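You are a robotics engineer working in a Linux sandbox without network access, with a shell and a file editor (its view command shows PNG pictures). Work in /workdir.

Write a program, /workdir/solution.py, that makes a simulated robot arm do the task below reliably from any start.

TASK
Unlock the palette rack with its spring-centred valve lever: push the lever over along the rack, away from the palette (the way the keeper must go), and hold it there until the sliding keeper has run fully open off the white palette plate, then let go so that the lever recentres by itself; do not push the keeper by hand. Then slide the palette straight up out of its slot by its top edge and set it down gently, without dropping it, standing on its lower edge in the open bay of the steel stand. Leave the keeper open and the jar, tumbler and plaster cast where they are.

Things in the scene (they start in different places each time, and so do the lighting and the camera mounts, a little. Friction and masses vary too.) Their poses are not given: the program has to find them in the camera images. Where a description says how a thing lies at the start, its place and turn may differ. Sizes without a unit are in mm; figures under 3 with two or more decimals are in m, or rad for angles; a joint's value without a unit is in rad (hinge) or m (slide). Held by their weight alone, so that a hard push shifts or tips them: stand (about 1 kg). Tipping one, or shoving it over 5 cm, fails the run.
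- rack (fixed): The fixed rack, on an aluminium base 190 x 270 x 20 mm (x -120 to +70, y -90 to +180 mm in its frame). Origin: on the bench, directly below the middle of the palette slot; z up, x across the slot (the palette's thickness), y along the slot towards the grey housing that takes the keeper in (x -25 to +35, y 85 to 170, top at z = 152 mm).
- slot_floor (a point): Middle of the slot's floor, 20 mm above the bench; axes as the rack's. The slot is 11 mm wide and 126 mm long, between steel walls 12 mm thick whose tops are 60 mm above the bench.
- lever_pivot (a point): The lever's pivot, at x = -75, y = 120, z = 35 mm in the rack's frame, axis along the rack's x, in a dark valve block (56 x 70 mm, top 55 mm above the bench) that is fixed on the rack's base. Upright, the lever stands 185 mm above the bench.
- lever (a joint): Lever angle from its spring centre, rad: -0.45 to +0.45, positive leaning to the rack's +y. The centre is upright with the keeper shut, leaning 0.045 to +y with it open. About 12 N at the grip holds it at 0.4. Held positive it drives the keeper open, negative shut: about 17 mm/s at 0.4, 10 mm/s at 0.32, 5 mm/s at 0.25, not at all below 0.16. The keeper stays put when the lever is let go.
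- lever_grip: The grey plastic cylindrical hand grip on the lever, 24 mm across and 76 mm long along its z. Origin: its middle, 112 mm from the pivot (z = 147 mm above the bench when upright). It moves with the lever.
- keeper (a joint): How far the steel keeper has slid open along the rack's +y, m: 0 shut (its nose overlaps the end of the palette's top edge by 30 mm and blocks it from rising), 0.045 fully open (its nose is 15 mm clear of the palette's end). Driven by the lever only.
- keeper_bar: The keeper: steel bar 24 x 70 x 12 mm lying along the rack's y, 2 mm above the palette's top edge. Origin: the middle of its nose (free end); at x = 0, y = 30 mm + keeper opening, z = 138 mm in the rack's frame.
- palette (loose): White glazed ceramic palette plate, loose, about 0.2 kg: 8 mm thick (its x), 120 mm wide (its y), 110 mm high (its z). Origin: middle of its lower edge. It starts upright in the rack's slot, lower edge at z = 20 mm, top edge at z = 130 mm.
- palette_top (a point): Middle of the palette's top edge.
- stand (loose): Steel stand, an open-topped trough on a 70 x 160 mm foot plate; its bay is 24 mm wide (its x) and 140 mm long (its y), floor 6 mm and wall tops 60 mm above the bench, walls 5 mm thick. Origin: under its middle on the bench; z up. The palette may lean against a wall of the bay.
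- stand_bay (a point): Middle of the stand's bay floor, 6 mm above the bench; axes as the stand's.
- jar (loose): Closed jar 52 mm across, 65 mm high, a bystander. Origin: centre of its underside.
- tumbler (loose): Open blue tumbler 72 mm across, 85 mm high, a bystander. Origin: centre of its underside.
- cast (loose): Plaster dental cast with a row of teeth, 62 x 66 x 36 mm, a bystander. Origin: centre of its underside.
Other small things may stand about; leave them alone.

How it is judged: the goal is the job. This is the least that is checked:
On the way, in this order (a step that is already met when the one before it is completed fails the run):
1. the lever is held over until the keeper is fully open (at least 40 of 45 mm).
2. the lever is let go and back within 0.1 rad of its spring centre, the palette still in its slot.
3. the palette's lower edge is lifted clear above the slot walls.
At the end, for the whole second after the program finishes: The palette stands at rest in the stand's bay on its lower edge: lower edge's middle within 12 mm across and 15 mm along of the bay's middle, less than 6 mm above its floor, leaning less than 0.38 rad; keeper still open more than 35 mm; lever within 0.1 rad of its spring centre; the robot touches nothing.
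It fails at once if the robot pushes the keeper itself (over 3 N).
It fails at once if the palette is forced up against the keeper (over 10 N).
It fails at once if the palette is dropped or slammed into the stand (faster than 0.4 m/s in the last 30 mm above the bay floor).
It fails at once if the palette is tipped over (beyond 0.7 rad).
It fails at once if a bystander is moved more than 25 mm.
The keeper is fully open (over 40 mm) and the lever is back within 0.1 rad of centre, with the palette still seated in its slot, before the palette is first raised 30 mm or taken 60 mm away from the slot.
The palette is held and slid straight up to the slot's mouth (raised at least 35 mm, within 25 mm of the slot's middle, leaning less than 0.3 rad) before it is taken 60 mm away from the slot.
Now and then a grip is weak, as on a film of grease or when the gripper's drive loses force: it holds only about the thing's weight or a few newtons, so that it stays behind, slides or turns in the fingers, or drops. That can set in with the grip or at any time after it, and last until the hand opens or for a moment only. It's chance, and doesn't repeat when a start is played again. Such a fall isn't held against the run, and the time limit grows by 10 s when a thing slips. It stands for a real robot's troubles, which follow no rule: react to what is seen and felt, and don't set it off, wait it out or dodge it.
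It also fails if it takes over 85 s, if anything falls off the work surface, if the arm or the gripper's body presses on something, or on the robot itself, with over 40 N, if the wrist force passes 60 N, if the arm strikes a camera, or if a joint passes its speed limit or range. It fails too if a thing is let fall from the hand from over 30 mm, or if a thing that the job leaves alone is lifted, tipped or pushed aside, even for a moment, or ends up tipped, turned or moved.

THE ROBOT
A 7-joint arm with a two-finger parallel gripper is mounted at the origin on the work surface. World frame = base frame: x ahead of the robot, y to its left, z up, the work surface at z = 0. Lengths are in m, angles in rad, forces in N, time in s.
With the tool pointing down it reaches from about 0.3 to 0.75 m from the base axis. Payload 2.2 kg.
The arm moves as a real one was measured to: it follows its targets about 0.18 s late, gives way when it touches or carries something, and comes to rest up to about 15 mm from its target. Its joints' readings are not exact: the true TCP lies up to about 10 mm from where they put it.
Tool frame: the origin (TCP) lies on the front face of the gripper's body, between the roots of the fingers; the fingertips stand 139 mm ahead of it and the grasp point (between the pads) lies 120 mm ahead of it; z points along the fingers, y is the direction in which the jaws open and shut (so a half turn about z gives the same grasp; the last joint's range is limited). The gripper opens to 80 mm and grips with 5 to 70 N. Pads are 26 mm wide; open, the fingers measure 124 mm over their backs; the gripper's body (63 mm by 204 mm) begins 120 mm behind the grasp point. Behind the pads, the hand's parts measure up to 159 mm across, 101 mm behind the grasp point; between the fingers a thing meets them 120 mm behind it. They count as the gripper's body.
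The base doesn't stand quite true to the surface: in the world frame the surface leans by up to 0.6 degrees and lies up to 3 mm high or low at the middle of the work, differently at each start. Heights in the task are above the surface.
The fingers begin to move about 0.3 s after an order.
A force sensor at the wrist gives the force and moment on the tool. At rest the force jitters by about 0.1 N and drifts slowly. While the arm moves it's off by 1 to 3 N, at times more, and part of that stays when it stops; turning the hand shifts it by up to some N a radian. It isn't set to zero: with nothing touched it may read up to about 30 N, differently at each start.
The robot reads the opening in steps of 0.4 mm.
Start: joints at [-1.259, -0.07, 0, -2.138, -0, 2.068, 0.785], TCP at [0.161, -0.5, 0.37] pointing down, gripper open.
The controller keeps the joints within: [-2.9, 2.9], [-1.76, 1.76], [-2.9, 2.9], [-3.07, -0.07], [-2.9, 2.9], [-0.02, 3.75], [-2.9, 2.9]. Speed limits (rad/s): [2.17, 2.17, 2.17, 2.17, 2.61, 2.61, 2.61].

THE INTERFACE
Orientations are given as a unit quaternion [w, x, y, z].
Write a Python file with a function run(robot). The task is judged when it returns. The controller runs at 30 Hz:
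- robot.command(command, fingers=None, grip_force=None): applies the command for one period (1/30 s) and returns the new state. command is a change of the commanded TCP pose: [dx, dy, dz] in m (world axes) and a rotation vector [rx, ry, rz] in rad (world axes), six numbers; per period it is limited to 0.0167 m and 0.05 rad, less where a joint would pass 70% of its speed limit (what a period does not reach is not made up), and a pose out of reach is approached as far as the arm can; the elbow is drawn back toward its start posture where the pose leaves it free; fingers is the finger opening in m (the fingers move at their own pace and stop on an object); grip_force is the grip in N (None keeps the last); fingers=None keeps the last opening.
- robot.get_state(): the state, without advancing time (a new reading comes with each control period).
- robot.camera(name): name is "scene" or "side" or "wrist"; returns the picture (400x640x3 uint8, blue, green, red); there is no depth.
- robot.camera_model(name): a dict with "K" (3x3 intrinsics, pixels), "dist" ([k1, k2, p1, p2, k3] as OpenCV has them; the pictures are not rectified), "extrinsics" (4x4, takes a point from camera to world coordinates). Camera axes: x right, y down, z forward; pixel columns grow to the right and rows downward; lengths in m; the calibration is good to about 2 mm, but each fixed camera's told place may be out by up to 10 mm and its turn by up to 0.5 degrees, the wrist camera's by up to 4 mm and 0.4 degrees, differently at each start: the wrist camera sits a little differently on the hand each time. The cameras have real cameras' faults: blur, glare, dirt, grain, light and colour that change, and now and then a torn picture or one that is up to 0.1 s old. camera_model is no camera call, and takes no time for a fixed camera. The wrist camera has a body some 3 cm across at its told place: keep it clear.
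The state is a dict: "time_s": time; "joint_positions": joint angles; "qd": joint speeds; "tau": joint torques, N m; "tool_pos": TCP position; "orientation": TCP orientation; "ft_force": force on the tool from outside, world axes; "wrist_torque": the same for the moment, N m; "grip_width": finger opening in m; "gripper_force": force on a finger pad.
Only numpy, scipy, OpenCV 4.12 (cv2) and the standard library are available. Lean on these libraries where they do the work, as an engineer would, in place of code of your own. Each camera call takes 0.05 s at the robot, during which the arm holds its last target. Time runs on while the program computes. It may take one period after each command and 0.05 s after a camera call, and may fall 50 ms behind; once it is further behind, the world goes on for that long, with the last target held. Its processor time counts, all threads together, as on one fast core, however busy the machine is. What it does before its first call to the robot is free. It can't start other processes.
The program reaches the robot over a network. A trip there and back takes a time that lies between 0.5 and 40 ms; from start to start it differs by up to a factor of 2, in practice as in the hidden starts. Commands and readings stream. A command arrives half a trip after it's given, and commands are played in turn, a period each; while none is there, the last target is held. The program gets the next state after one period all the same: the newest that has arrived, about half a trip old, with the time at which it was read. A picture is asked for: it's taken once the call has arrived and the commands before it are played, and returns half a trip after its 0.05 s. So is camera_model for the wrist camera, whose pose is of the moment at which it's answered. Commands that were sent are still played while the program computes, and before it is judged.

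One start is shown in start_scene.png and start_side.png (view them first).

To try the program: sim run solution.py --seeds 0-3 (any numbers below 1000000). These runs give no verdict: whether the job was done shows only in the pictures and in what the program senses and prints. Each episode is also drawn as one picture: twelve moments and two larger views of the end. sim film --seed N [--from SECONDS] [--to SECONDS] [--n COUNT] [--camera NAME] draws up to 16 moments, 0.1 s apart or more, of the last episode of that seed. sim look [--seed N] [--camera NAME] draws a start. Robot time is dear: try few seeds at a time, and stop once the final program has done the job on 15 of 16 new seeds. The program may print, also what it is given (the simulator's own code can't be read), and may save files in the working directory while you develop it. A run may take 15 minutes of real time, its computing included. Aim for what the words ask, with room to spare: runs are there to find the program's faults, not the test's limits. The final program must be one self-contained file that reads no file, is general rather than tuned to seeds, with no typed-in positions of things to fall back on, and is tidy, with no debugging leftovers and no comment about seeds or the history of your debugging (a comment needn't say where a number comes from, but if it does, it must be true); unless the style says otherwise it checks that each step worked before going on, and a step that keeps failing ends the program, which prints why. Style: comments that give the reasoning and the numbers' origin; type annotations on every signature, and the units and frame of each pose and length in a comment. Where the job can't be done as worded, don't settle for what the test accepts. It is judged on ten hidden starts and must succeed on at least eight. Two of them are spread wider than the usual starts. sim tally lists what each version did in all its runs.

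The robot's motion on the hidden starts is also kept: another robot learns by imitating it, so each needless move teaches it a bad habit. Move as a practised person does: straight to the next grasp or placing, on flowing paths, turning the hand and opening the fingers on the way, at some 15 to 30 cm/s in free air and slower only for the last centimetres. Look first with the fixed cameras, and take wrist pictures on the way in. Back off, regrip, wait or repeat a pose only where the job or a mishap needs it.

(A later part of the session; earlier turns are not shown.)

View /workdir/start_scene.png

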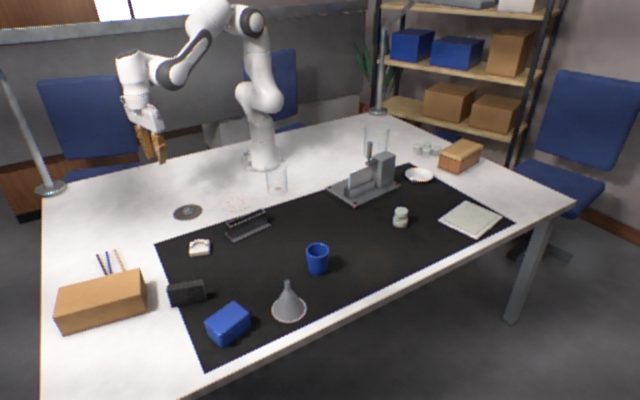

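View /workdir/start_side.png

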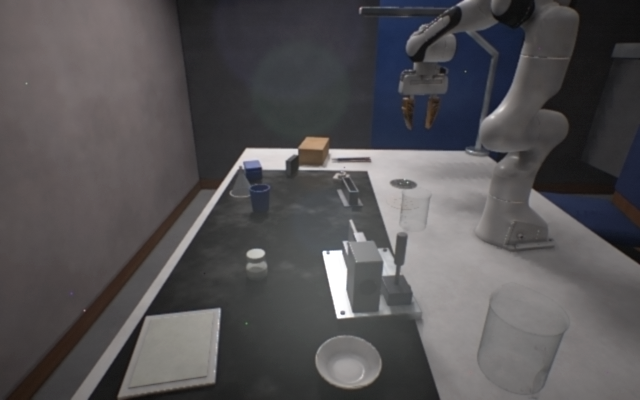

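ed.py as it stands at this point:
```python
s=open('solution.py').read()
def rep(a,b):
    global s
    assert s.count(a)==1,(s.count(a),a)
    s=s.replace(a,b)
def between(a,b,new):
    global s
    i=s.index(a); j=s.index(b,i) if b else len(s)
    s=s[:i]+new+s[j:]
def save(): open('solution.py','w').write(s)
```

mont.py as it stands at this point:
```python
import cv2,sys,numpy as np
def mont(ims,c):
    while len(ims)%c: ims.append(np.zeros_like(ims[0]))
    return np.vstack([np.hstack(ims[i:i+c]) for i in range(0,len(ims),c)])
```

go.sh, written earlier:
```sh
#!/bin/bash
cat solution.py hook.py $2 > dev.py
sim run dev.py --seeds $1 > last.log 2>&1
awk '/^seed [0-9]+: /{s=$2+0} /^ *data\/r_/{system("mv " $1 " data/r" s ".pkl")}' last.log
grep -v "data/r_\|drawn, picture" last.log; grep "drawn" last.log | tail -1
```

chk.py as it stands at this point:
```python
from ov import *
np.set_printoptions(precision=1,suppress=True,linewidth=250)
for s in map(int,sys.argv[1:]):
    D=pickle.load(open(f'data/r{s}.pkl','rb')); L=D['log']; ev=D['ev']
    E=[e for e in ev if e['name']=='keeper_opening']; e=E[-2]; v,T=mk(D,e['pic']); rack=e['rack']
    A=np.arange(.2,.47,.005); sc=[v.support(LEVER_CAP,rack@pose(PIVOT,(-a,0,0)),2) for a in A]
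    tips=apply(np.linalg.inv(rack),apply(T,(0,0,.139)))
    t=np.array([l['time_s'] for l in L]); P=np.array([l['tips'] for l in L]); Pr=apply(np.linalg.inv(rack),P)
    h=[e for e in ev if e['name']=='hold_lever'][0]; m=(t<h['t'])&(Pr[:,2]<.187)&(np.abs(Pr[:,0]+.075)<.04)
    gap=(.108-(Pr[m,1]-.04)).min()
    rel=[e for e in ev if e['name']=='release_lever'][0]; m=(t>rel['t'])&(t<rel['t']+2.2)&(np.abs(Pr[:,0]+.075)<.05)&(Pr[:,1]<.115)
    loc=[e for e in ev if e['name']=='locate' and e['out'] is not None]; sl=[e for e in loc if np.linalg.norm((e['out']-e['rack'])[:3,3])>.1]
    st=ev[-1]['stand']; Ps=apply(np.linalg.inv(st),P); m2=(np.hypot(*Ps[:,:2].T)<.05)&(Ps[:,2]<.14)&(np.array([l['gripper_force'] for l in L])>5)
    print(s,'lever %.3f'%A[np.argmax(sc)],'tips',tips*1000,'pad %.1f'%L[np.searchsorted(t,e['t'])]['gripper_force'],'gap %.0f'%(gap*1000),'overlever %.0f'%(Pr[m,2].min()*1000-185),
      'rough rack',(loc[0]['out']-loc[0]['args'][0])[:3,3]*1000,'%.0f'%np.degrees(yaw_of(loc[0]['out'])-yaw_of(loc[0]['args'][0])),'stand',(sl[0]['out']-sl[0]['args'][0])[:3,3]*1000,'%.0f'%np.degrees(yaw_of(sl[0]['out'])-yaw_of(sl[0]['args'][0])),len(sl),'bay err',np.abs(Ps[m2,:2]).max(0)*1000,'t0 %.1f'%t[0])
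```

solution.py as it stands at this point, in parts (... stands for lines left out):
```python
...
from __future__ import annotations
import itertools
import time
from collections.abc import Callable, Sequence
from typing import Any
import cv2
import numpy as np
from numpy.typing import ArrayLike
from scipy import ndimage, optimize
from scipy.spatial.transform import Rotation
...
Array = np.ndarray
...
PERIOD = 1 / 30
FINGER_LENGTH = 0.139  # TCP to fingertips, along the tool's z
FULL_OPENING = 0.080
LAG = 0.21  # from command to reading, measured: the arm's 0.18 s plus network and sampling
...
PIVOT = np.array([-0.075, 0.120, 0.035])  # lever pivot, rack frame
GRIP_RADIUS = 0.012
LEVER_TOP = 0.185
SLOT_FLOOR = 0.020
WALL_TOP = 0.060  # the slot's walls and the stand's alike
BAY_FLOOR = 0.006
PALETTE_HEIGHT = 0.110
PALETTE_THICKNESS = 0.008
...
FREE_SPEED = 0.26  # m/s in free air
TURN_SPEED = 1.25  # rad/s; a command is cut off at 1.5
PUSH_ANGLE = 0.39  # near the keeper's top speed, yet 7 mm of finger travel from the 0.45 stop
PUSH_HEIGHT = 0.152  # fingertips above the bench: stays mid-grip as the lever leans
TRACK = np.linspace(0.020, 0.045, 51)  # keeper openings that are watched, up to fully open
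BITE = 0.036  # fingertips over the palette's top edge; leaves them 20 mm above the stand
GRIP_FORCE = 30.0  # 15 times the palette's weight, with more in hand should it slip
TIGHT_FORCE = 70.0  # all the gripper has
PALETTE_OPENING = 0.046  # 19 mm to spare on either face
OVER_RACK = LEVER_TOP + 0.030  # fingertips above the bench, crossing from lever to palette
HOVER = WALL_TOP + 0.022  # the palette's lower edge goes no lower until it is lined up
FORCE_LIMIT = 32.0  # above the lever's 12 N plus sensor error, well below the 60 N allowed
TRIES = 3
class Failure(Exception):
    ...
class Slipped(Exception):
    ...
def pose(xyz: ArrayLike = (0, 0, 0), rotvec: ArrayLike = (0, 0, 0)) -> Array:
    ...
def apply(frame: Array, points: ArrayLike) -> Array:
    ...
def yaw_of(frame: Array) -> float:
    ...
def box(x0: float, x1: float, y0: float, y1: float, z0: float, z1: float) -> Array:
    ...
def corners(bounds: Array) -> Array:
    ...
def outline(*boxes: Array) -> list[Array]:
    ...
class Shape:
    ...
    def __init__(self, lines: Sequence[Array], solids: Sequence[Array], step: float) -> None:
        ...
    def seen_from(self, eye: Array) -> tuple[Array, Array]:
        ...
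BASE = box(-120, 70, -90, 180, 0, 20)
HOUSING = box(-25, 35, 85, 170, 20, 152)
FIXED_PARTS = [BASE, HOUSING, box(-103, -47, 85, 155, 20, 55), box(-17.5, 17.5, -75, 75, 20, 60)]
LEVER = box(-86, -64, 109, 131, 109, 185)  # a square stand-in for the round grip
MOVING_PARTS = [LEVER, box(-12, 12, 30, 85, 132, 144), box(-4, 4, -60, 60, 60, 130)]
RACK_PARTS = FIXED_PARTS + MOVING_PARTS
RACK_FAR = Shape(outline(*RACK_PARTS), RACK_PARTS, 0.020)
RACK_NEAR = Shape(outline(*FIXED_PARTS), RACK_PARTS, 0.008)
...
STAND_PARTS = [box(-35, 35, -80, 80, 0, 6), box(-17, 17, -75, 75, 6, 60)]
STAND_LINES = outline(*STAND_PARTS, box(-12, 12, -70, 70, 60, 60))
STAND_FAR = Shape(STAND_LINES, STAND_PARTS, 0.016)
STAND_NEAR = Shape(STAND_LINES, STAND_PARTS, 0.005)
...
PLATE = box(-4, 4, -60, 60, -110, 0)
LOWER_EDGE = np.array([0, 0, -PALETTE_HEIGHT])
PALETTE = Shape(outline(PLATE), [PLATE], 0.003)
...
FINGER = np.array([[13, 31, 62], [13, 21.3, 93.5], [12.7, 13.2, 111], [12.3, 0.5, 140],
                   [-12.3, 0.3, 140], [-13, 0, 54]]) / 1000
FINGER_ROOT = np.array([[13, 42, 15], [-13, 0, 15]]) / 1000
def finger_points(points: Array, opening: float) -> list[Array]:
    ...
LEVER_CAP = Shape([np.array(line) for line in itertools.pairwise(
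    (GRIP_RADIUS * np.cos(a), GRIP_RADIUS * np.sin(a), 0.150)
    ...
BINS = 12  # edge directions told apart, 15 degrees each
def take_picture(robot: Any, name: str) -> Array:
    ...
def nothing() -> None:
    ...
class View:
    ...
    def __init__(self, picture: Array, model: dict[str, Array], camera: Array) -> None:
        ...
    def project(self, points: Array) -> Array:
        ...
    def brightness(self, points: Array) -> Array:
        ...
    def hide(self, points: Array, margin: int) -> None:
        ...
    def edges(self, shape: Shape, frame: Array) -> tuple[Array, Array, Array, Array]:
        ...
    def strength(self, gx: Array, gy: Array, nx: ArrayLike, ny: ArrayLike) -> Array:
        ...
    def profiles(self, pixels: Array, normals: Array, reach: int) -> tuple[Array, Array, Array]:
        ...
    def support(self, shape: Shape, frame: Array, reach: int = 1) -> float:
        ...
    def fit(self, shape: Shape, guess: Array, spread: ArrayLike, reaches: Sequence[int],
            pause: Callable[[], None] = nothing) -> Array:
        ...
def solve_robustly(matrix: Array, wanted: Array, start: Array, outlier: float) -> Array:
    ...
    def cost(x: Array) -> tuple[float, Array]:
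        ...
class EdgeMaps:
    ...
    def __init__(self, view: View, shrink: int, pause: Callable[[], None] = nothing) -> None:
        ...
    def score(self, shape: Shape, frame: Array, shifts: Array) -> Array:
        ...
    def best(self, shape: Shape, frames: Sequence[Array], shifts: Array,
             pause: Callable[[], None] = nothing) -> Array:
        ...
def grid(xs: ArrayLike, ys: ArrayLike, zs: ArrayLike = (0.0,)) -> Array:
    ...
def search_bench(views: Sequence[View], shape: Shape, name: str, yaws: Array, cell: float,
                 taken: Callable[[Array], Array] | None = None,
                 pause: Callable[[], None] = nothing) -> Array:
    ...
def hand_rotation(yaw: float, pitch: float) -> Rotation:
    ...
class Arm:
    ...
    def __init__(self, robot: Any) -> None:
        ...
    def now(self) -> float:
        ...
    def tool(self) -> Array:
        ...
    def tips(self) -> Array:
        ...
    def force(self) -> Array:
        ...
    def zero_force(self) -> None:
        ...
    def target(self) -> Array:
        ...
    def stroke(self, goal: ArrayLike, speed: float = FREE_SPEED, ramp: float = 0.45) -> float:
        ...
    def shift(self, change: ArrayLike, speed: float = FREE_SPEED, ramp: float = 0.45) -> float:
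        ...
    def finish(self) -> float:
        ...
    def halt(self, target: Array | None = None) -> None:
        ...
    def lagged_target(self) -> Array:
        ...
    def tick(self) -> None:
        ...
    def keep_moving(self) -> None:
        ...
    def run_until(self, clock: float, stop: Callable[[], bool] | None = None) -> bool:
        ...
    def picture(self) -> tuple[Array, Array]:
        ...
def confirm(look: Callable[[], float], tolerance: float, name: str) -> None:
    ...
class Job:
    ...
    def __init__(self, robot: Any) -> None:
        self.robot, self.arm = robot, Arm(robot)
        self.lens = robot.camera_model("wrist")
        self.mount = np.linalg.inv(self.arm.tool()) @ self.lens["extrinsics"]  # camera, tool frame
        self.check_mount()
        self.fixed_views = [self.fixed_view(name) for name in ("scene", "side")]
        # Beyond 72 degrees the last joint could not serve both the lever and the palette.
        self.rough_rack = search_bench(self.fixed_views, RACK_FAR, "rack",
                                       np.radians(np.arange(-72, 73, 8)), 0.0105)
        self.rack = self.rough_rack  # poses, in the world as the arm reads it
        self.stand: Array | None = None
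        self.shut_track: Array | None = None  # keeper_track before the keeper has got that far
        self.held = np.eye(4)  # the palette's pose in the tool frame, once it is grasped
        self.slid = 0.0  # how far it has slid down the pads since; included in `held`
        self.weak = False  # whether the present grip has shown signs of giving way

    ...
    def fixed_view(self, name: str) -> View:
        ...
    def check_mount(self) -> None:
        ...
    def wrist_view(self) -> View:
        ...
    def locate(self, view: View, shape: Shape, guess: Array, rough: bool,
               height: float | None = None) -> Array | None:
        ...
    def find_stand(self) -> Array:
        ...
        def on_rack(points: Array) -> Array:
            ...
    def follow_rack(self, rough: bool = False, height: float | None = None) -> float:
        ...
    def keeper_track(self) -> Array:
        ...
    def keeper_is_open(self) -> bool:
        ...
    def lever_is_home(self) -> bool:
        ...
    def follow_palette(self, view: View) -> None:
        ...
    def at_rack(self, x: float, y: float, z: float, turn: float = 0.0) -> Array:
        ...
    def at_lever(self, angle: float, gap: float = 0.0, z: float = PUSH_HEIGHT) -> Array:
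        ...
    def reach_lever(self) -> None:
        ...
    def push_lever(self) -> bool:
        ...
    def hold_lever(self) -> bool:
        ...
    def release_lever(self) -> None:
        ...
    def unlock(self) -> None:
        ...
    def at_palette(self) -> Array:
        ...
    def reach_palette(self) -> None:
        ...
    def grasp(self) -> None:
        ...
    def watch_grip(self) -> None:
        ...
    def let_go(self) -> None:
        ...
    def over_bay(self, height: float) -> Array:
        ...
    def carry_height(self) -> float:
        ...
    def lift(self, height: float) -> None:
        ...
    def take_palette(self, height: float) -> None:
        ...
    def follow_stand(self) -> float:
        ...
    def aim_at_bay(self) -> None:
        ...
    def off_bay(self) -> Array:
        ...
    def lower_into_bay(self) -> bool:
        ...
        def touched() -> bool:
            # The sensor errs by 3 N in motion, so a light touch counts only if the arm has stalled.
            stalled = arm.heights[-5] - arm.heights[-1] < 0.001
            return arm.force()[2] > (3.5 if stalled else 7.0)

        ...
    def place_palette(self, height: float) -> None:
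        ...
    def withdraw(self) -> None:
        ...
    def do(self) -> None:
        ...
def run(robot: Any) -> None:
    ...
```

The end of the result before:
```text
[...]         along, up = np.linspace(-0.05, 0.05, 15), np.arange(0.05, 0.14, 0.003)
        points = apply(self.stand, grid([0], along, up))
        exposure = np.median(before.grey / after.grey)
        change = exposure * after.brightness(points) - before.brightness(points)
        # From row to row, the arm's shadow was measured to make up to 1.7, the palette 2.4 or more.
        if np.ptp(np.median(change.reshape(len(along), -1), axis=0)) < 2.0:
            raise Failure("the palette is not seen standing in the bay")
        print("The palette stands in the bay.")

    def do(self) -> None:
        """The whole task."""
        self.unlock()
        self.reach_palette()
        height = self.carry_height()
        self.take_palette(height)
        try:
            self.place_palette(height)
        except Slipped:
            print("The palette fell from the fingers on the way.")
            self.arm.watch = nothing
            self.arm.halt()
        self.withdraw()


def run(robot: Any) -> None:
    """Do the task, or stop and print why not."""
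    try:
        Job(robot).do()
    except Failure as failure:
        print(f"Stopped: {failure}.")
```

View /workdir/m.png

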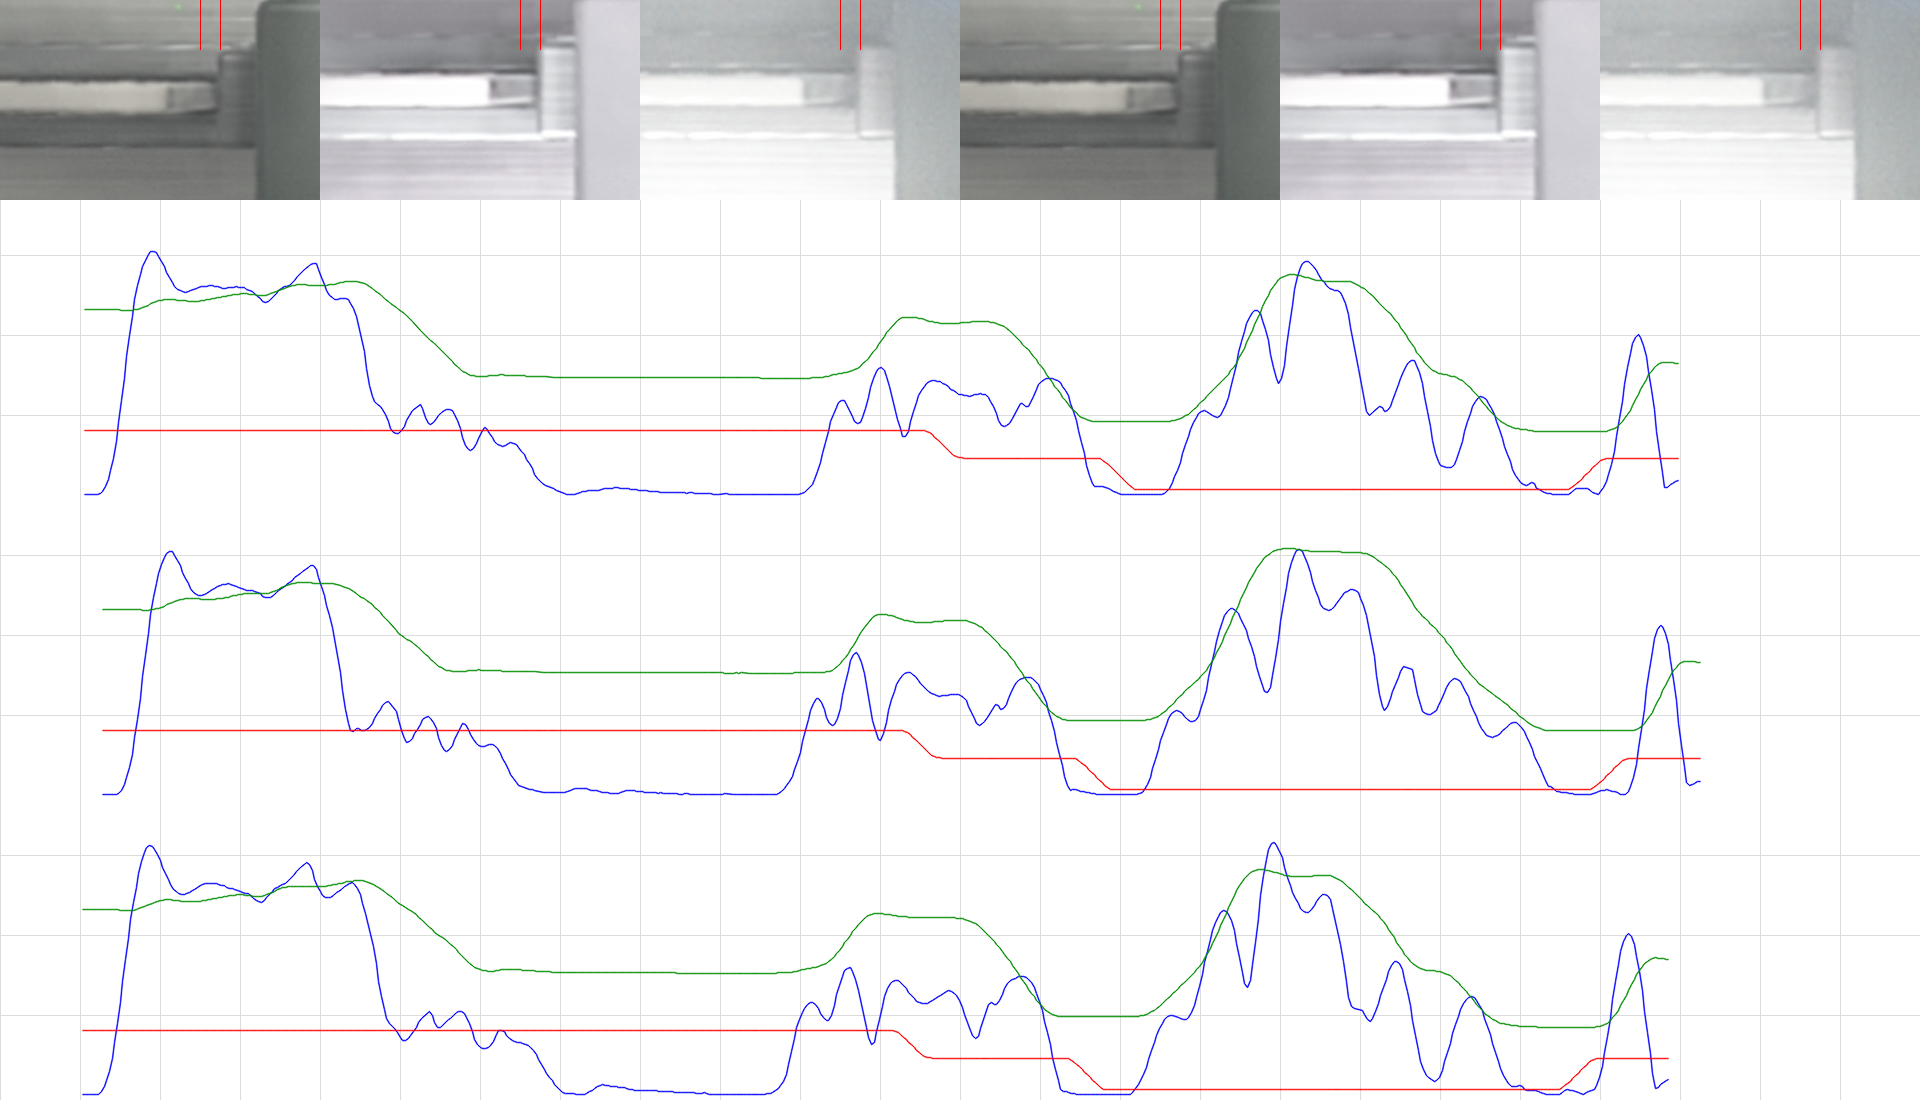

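```bash
cd /workdir; python3 - <<'E'
from ed import *
rep("""            # The sensor errs by 3 N in motion, so a light touch counts only if the arm has stalled.
            stalled = arm.heights[-5] - arm.heights[-1] < 0.001
            return arm.force()[2] > (3.5 if stalled else 7.0)
""","""            # The sensor errs by 3 N or more in motion, so the arm must have stalled as well.
            return arm.force()[2] > 4.5 and arm.heights[-5] - arm.heights[-1] < 0.001
""")
rep("# Beyond 72 degrees the last","# Much beyond 72 degrees the last")
save()
E
sed -i "s/e\['name'\]=='keeper_opening'/e['name']=='keeper_is_open'/; s/e=E\[-2\]/e=E[-1]/; s/e\['name'\]=='hold_lever'\]\[0\]; m=(t<h\['t'\])/e['name']=='push_lever'][0]; m=(t<h['t']+.3)/" chk.py; python3 chk.py 26 27 28
sim run solution.py --seeds 100-107 | tee a.log | grep -v drawn
```

```text
26 lever 0.405 tips [-78.7 196.4 145.9] pad 4.5 gap 16 overlever 29 rough rack [ 7.4 -4.5  2. ] -0 stand [ -1.4 -12.9   0.6] 2 2 bay err [1.8 2.5] t0 1.1
27 lever 0.380 tips [-76.6 195.6 149.9] pad 4.3 gap 15 overlever 28 rough rack [11.2  0.1  6.5] 3 stand [-0.9  3.5  1.4] 4 2 bay err [2.1 1.1] t0 1.3
28 lever 0.385 tips [-77.5 196.9 146.2] pad 4.7 gap 16 overlever 31 rough rack [17.2 -9.4  8.9] 0 stand [-3.6 -4.   0.5] 4 2 bay err [2.2 2.4] t0 1.0
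seed 100: ran (23.0 s, 0.58 s of it while the program computed)
  peaks (forces smoothed over 0.04 s; joint_speed as a share of its limit): {'wrist_N': 10.18, 'joint_speed': 0.59}
  printed:
    The palette stands in the bay.
seed 101: ran (22.38 s, 0.57 s of it while the program computed)
  peaks (forces smoothed over 0.04 s; joint_speed as a share of its limit): {'wrist_N': 10.24, 'joint_speed': 0.57}
  printed:
    The palette stands in the bay.
seed 102: ran (24.15 s, 0.58 s of it while the program computed)
  peaks (forces smoothed over 0.04 s; joint_speed as a share of its limit): {'wrist_N': 10.01, 'joint_speed': 0.58}
  printed:
    The palette stands in the bay.
seed 103: ran (22.0 s, 0.61 s of it while the program computed)
  peaks (forces smoothed over 0.04 s; joint_speed as a share of its limit): {'wrist_N': 10.16, 'joint_speed': 0.55}
  printed:
    The palette stands in the bay.
seed 104: ran (25.02 s, 0.68 s of it while the program computed)
  peaks (forces smoothed over 0.04 s; joint_speed as a share of its limit): {'wrist_N': 11.39, 'joint_speed': 0.58}
  printed:
    The grip did not hold; gripping again.
    The palette stands in the bay.
seed 105: ran (23.59 s, 0.66 s of it while the program computed)
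  peaks (forces smoothed over 0.04 s; joint_speed as a share of its limit): {'wrist_N': 9.91, 'joint_speed': 0.58}
  printed:
    The palette stands in the bay.
seed 106: ran (22.63 s, 0.69 s of it while the program computed)
  peaks (forces smoothed over 0.04 s; joint_speed as a share of its limit): {'wrist_N': 9.22, 'joint_speed': 0.58}
  printed:
    The palette stands in the bay.
seed 107: ran (23.67 s, 0.66 s of it while the program computed)
  peaks (forces smoothed over 0.04 s; joint_speed as a share of its limit): {'wrist_N': 9.93, 'joint_speed': 0.59}
  printed:
    The palette stands in the bay.
8 run
```

```bash
cd /workdir; sim run solution.py --seeds 108-115 | tee b.log | grep -v drawn; python3 - <<'E'
from mont import *; import re
F=re.findall(r'picture: (\S+)',open('a.log').read()+open('b.log').read()); print(len(F))
ims=[]
for f in F:
    im=cv2.imread(f)[675:]; x=np.hstack([im[70:390,170:390],im[130:450,750:1150]]); cv2.putText(x,f[-7:-4],(3,18),0,.6,(0,0,255),2); ims.append(x)
cv2.imwrite('m.png',mont(ims,3))
E
sim tally | tail -8
```

View /workdir/m.png

```text
seed 108: ran (23.63 s, 0.53 s of it while the program computed)
  peaks (forces smoothed over 0.04 s; joint_speed as a share of its limit): {'wrist_N': 9.36, 'joint_speed': 0.57}
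  printed:
    The palette stands in the bay.
seed 109: ran (22.92 s, 0.88 s of it while the program computed)
  peaks (forces smoothed over 0.04 s; joint_speed as a share of its limit): {'wrist_N': 9.81, 'joint_speed': 0.58}
  printed:
    The palette stands in the bay.
seed 110: ran (21.44 s, 0.54 s of it while the program computed)
  peaks (forces smoothed over 0.04 s; joint_speed as a share of its limit): {'wrist_N': 10.35, 'joint_speed': 0.57}
  printed:
    The palette stands in the bay.
seed 111: ran (22.72 s, 0.57 s of it while the program computed)
  peaks (forces smoothed over 0.04 s; joint_speed as a share of its limit): {'wrist_N': 9.46, 'joint_speed': 0.58}
  printed:
    The palette stands in the bay.
seed 112: ran (23.35 s, 0.5 s of it while the program computed)
  peaks (forces smoothed over 0.04 s; joint_speed as a share of its limit): {'wrist_N': 10.0, 'joint_speed': 0.58}
  printed:
    The palette stands in the bay.
seed 113: ran (22.54 s, 0.53 s of it while the program computed)
  peaks (forces smoothed over 0.04 s; joint_speed as a share of its limit): {'wrist_N': 10.13, 'joint_speed': 0.59}
  printed:
    The palette stands in the bay.
seed 114: ran (24.42 s, 0.53 s of it while the program computed)
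  peaks (forces smoothed over 0.04 s; joint_speed as a share of its limit): {'wrist_N': 9.68, 'joint_speed': 0.56}
  printed:
    The grip did not hold; gripping again.
    The palette stands in the bay.
seed 115: ran (21.88 s, 0.57 s of it while the program computed)
  peaks (forces smoothed over 0.04 s; joint_speed as a share of its limit): {'wrist_N': 10.7, 'joint_speed': 0.55}
  printed:
    The palette stands in the bay.
8 run
16
version 5, dev.py: 6 runs, on seeds 4-9; peak wrist force 11 N, highest fall 0 mm, largest shift of a thing to be left alone 0 mm
version 6, dev.py: 6 runs, on seeds 10-15; peak wrist force 11 N, highest fall 0 mm, largest shift of a thing to be left alone 0 mm
version 7, dev.py: 2 runs, on seeds 16,18; peak wrist force 10 N, highest fall 0 mm, largest shift of a thing to be left alone 0 mm
version 8, dev.py: 1 runs, on seeds 17; peak wrist force 10 N, highest fall 23 mm, largest shift of a thing to be left alone 0 mm
version 9, dev.py: 6 runs, on seeds 19-24; peak wrist force 10 N, highest fall 0 mm, largest shift of a thing to be left alone 0 mm
version 10, dev.py: 1 runs, on seeds 25; peak wrist force 16 N, highest fall 0 mm, largest shift of a thing to be left alone 0 mm
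version 11, dev.py: 3 runs, on seeds 26-28; peak wrist force 10 N, highest fall 0 mm, largest shift of a thing to be left alone 0 mm
version 12, solution.py as it stands: 16 runs, on seeds 100-115; peak wrist force 11 N, highest fall 0 mm, largest shift of a thing to be left alone 0 mm
```

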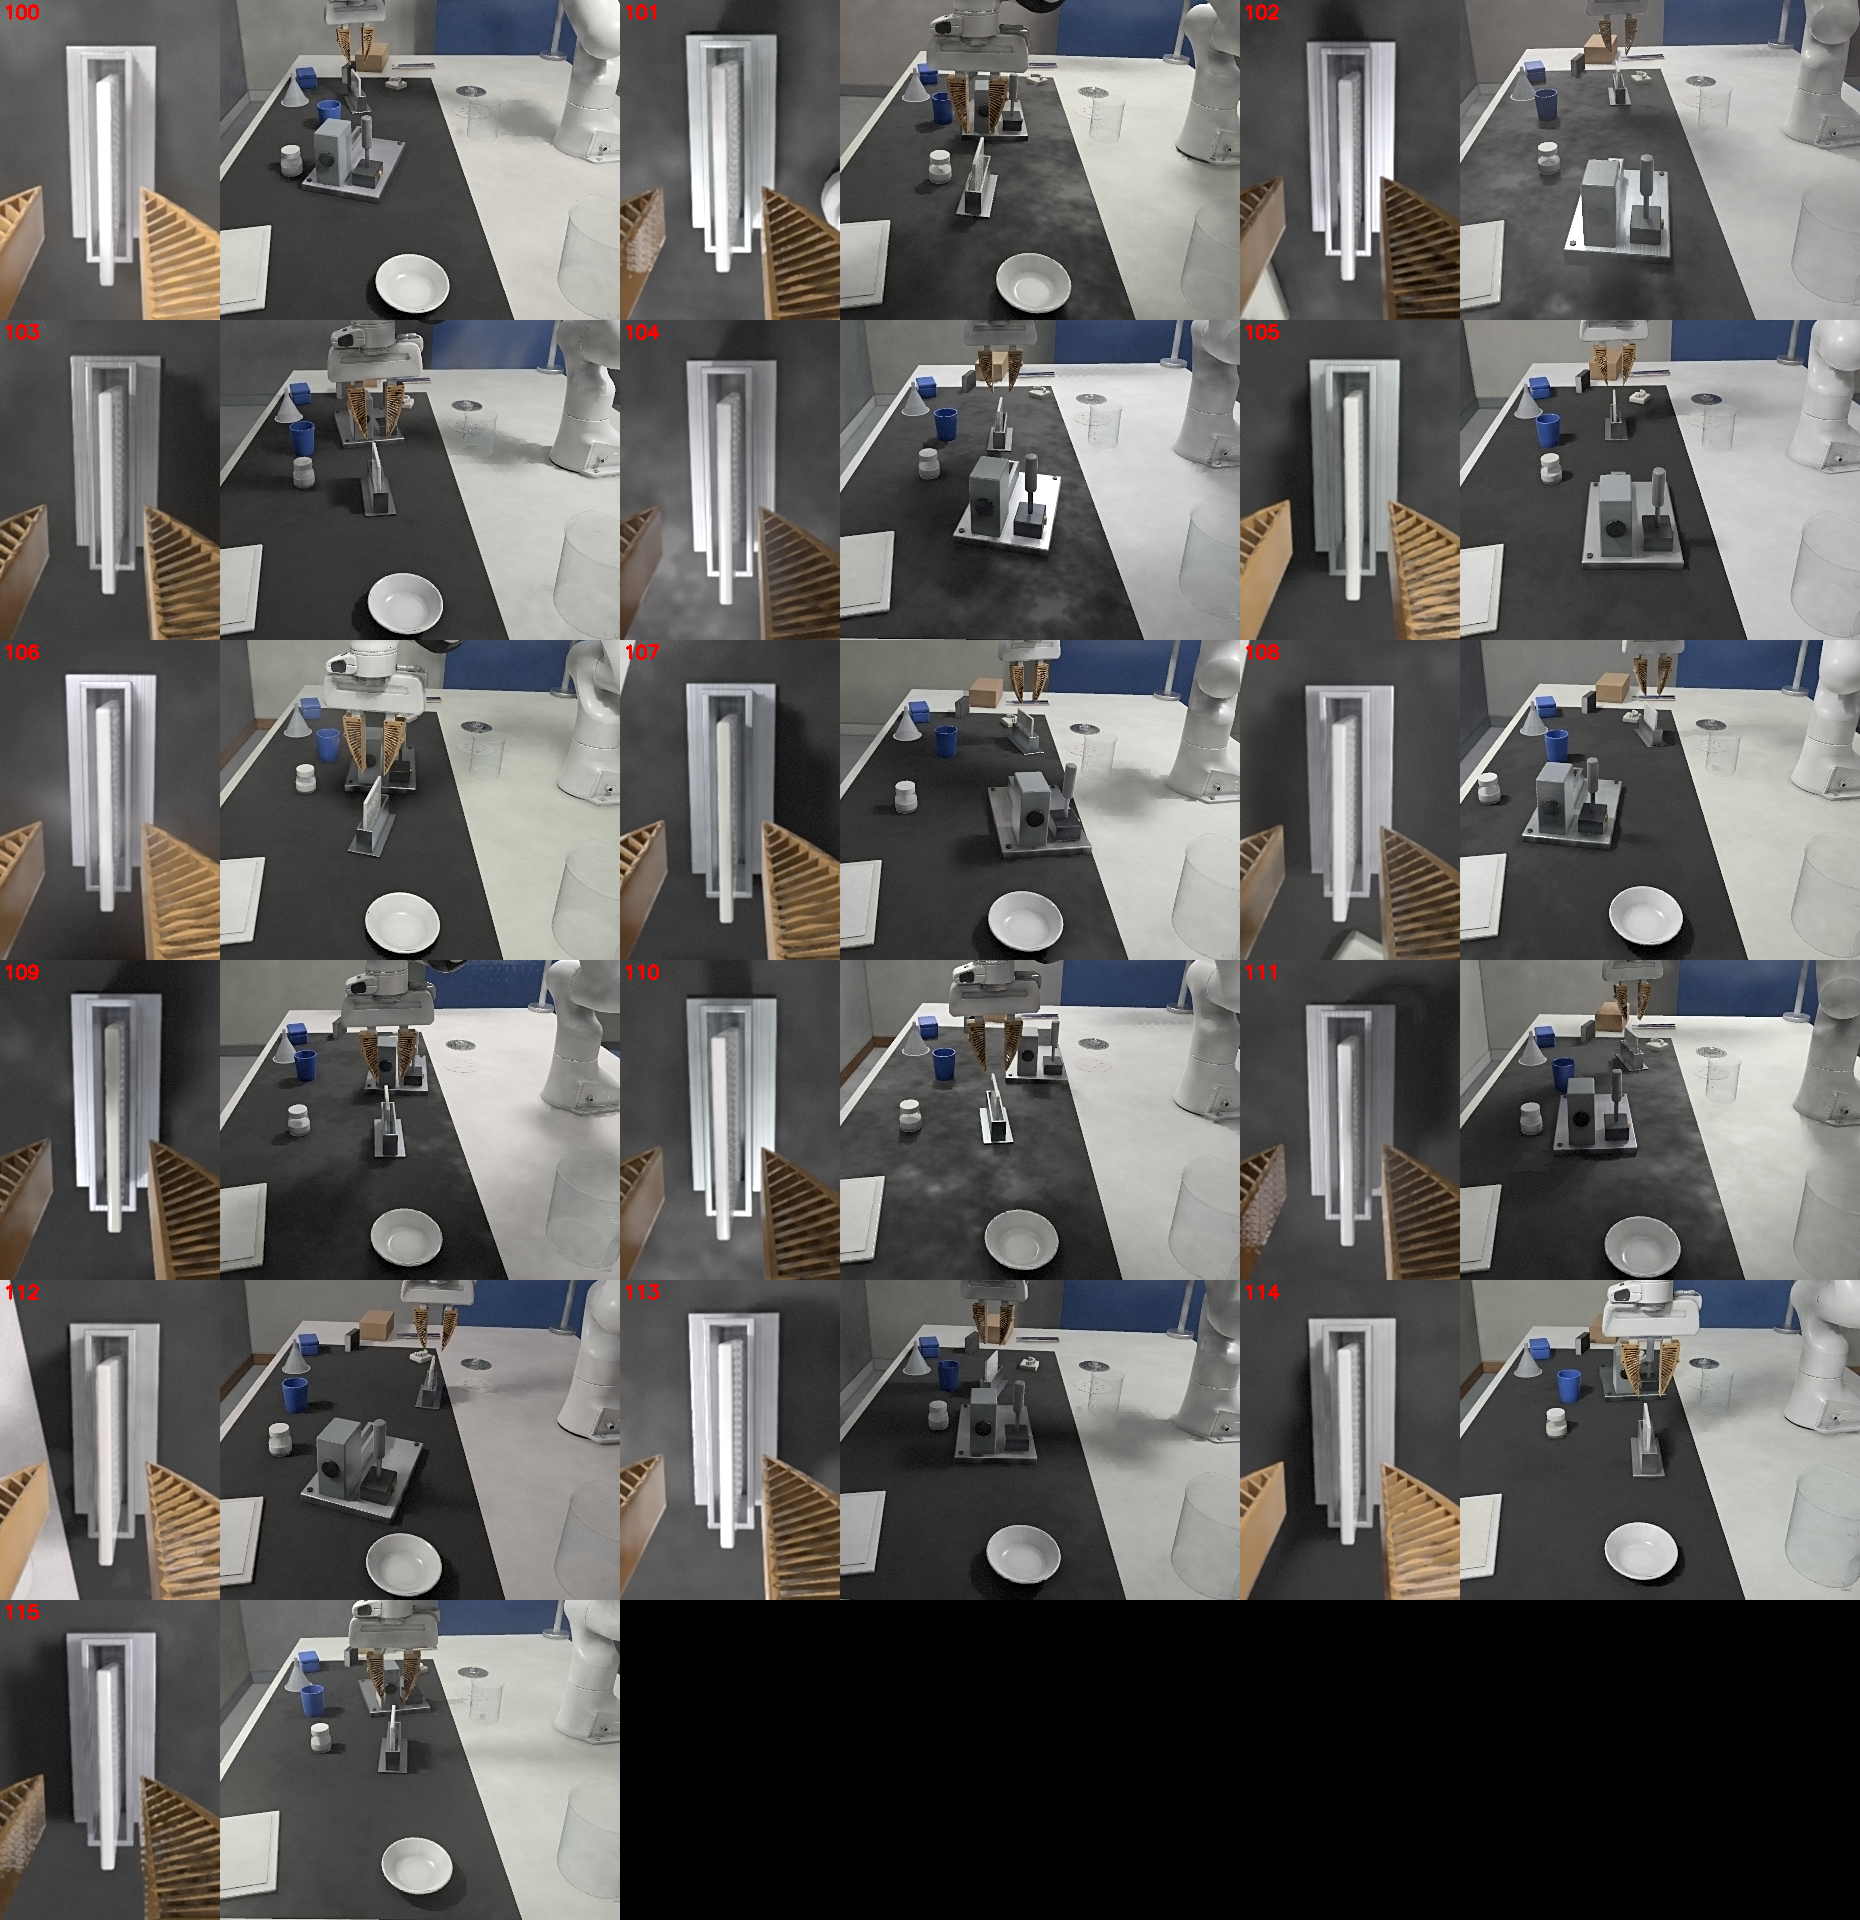

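```bash
cd /workdir; sim tally | head -6; grep -n -i "print(\|seed\|open(" solution.py; python3 - <<'E'
import ast
t=ast.parse(open('solution.py').read())
print('unannotated:',[f.name for f in ast.walk(t) if isinstance(f,ast.FunctionDef) and (f.returns is None or any(a.annotation is None and a.arg!='self' for a in f.args.args))])
E
mkdir -p scratch; for f in *.py *.log go.sh m.png m2.png data; do [ "$f" != solution.py ] && mv "$f" scratch/; done; rm -rf __pycache__; ls
```

```text
version 1, collect.py: 2 runs, on seeds 0-1; peak wrist force 2 N, highest fall 0 mm, largest shift of a thing to be left alone 0 mm
version 2, collect2.py: 20 runs, on seeds 0-19; peak wrist force 0 N, highest fall 0 mm, largest shift of a thing to be left alone 0 mm
version 3, dev.py: 2 runs, on seeds 0-1; peak wrist force 12 N, highest fall 0 mm, largest shift of a thing to be left alone 0 mm
version 4, dev.py: 3 runs, on seeds 2-4; peak wrist force 11 N, highest fall 0 mm, largest shift of a thing to be left alone 0 mm
version 5, dev.py: 6 runs, on seeds 4-9; peak wrist force 11 N, highest fall 0 mm, largest shift of a thing to be left alone 0 mm
version 6, dev.py: 6 runs, on seeds 10-15; peak wrist force 11 N, highest fall 0 mm, largest shift of a thing to be left alone 0 mm
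637:    def keeper_is_open(self) -> bool:
732:            sightings = sightings + 1 if self.keeper_is_open() else 0
750:            print("The keeper was not seen to open; working the lever again.")
814:        print("The grip is weakening; tightening it.")
859:                print("The grip did not hold; gripping again.")
935:            print("The palette met the stand's rim; aiming again.")
955:        print("The palette stands in the bay.")
966:            print("The palette fell from the fingers on the way.")
977:        print(f"Stopped: {failure}.")
unannotated: []
pics
scratch
solution.py
start_scene.png
start_side.png
```

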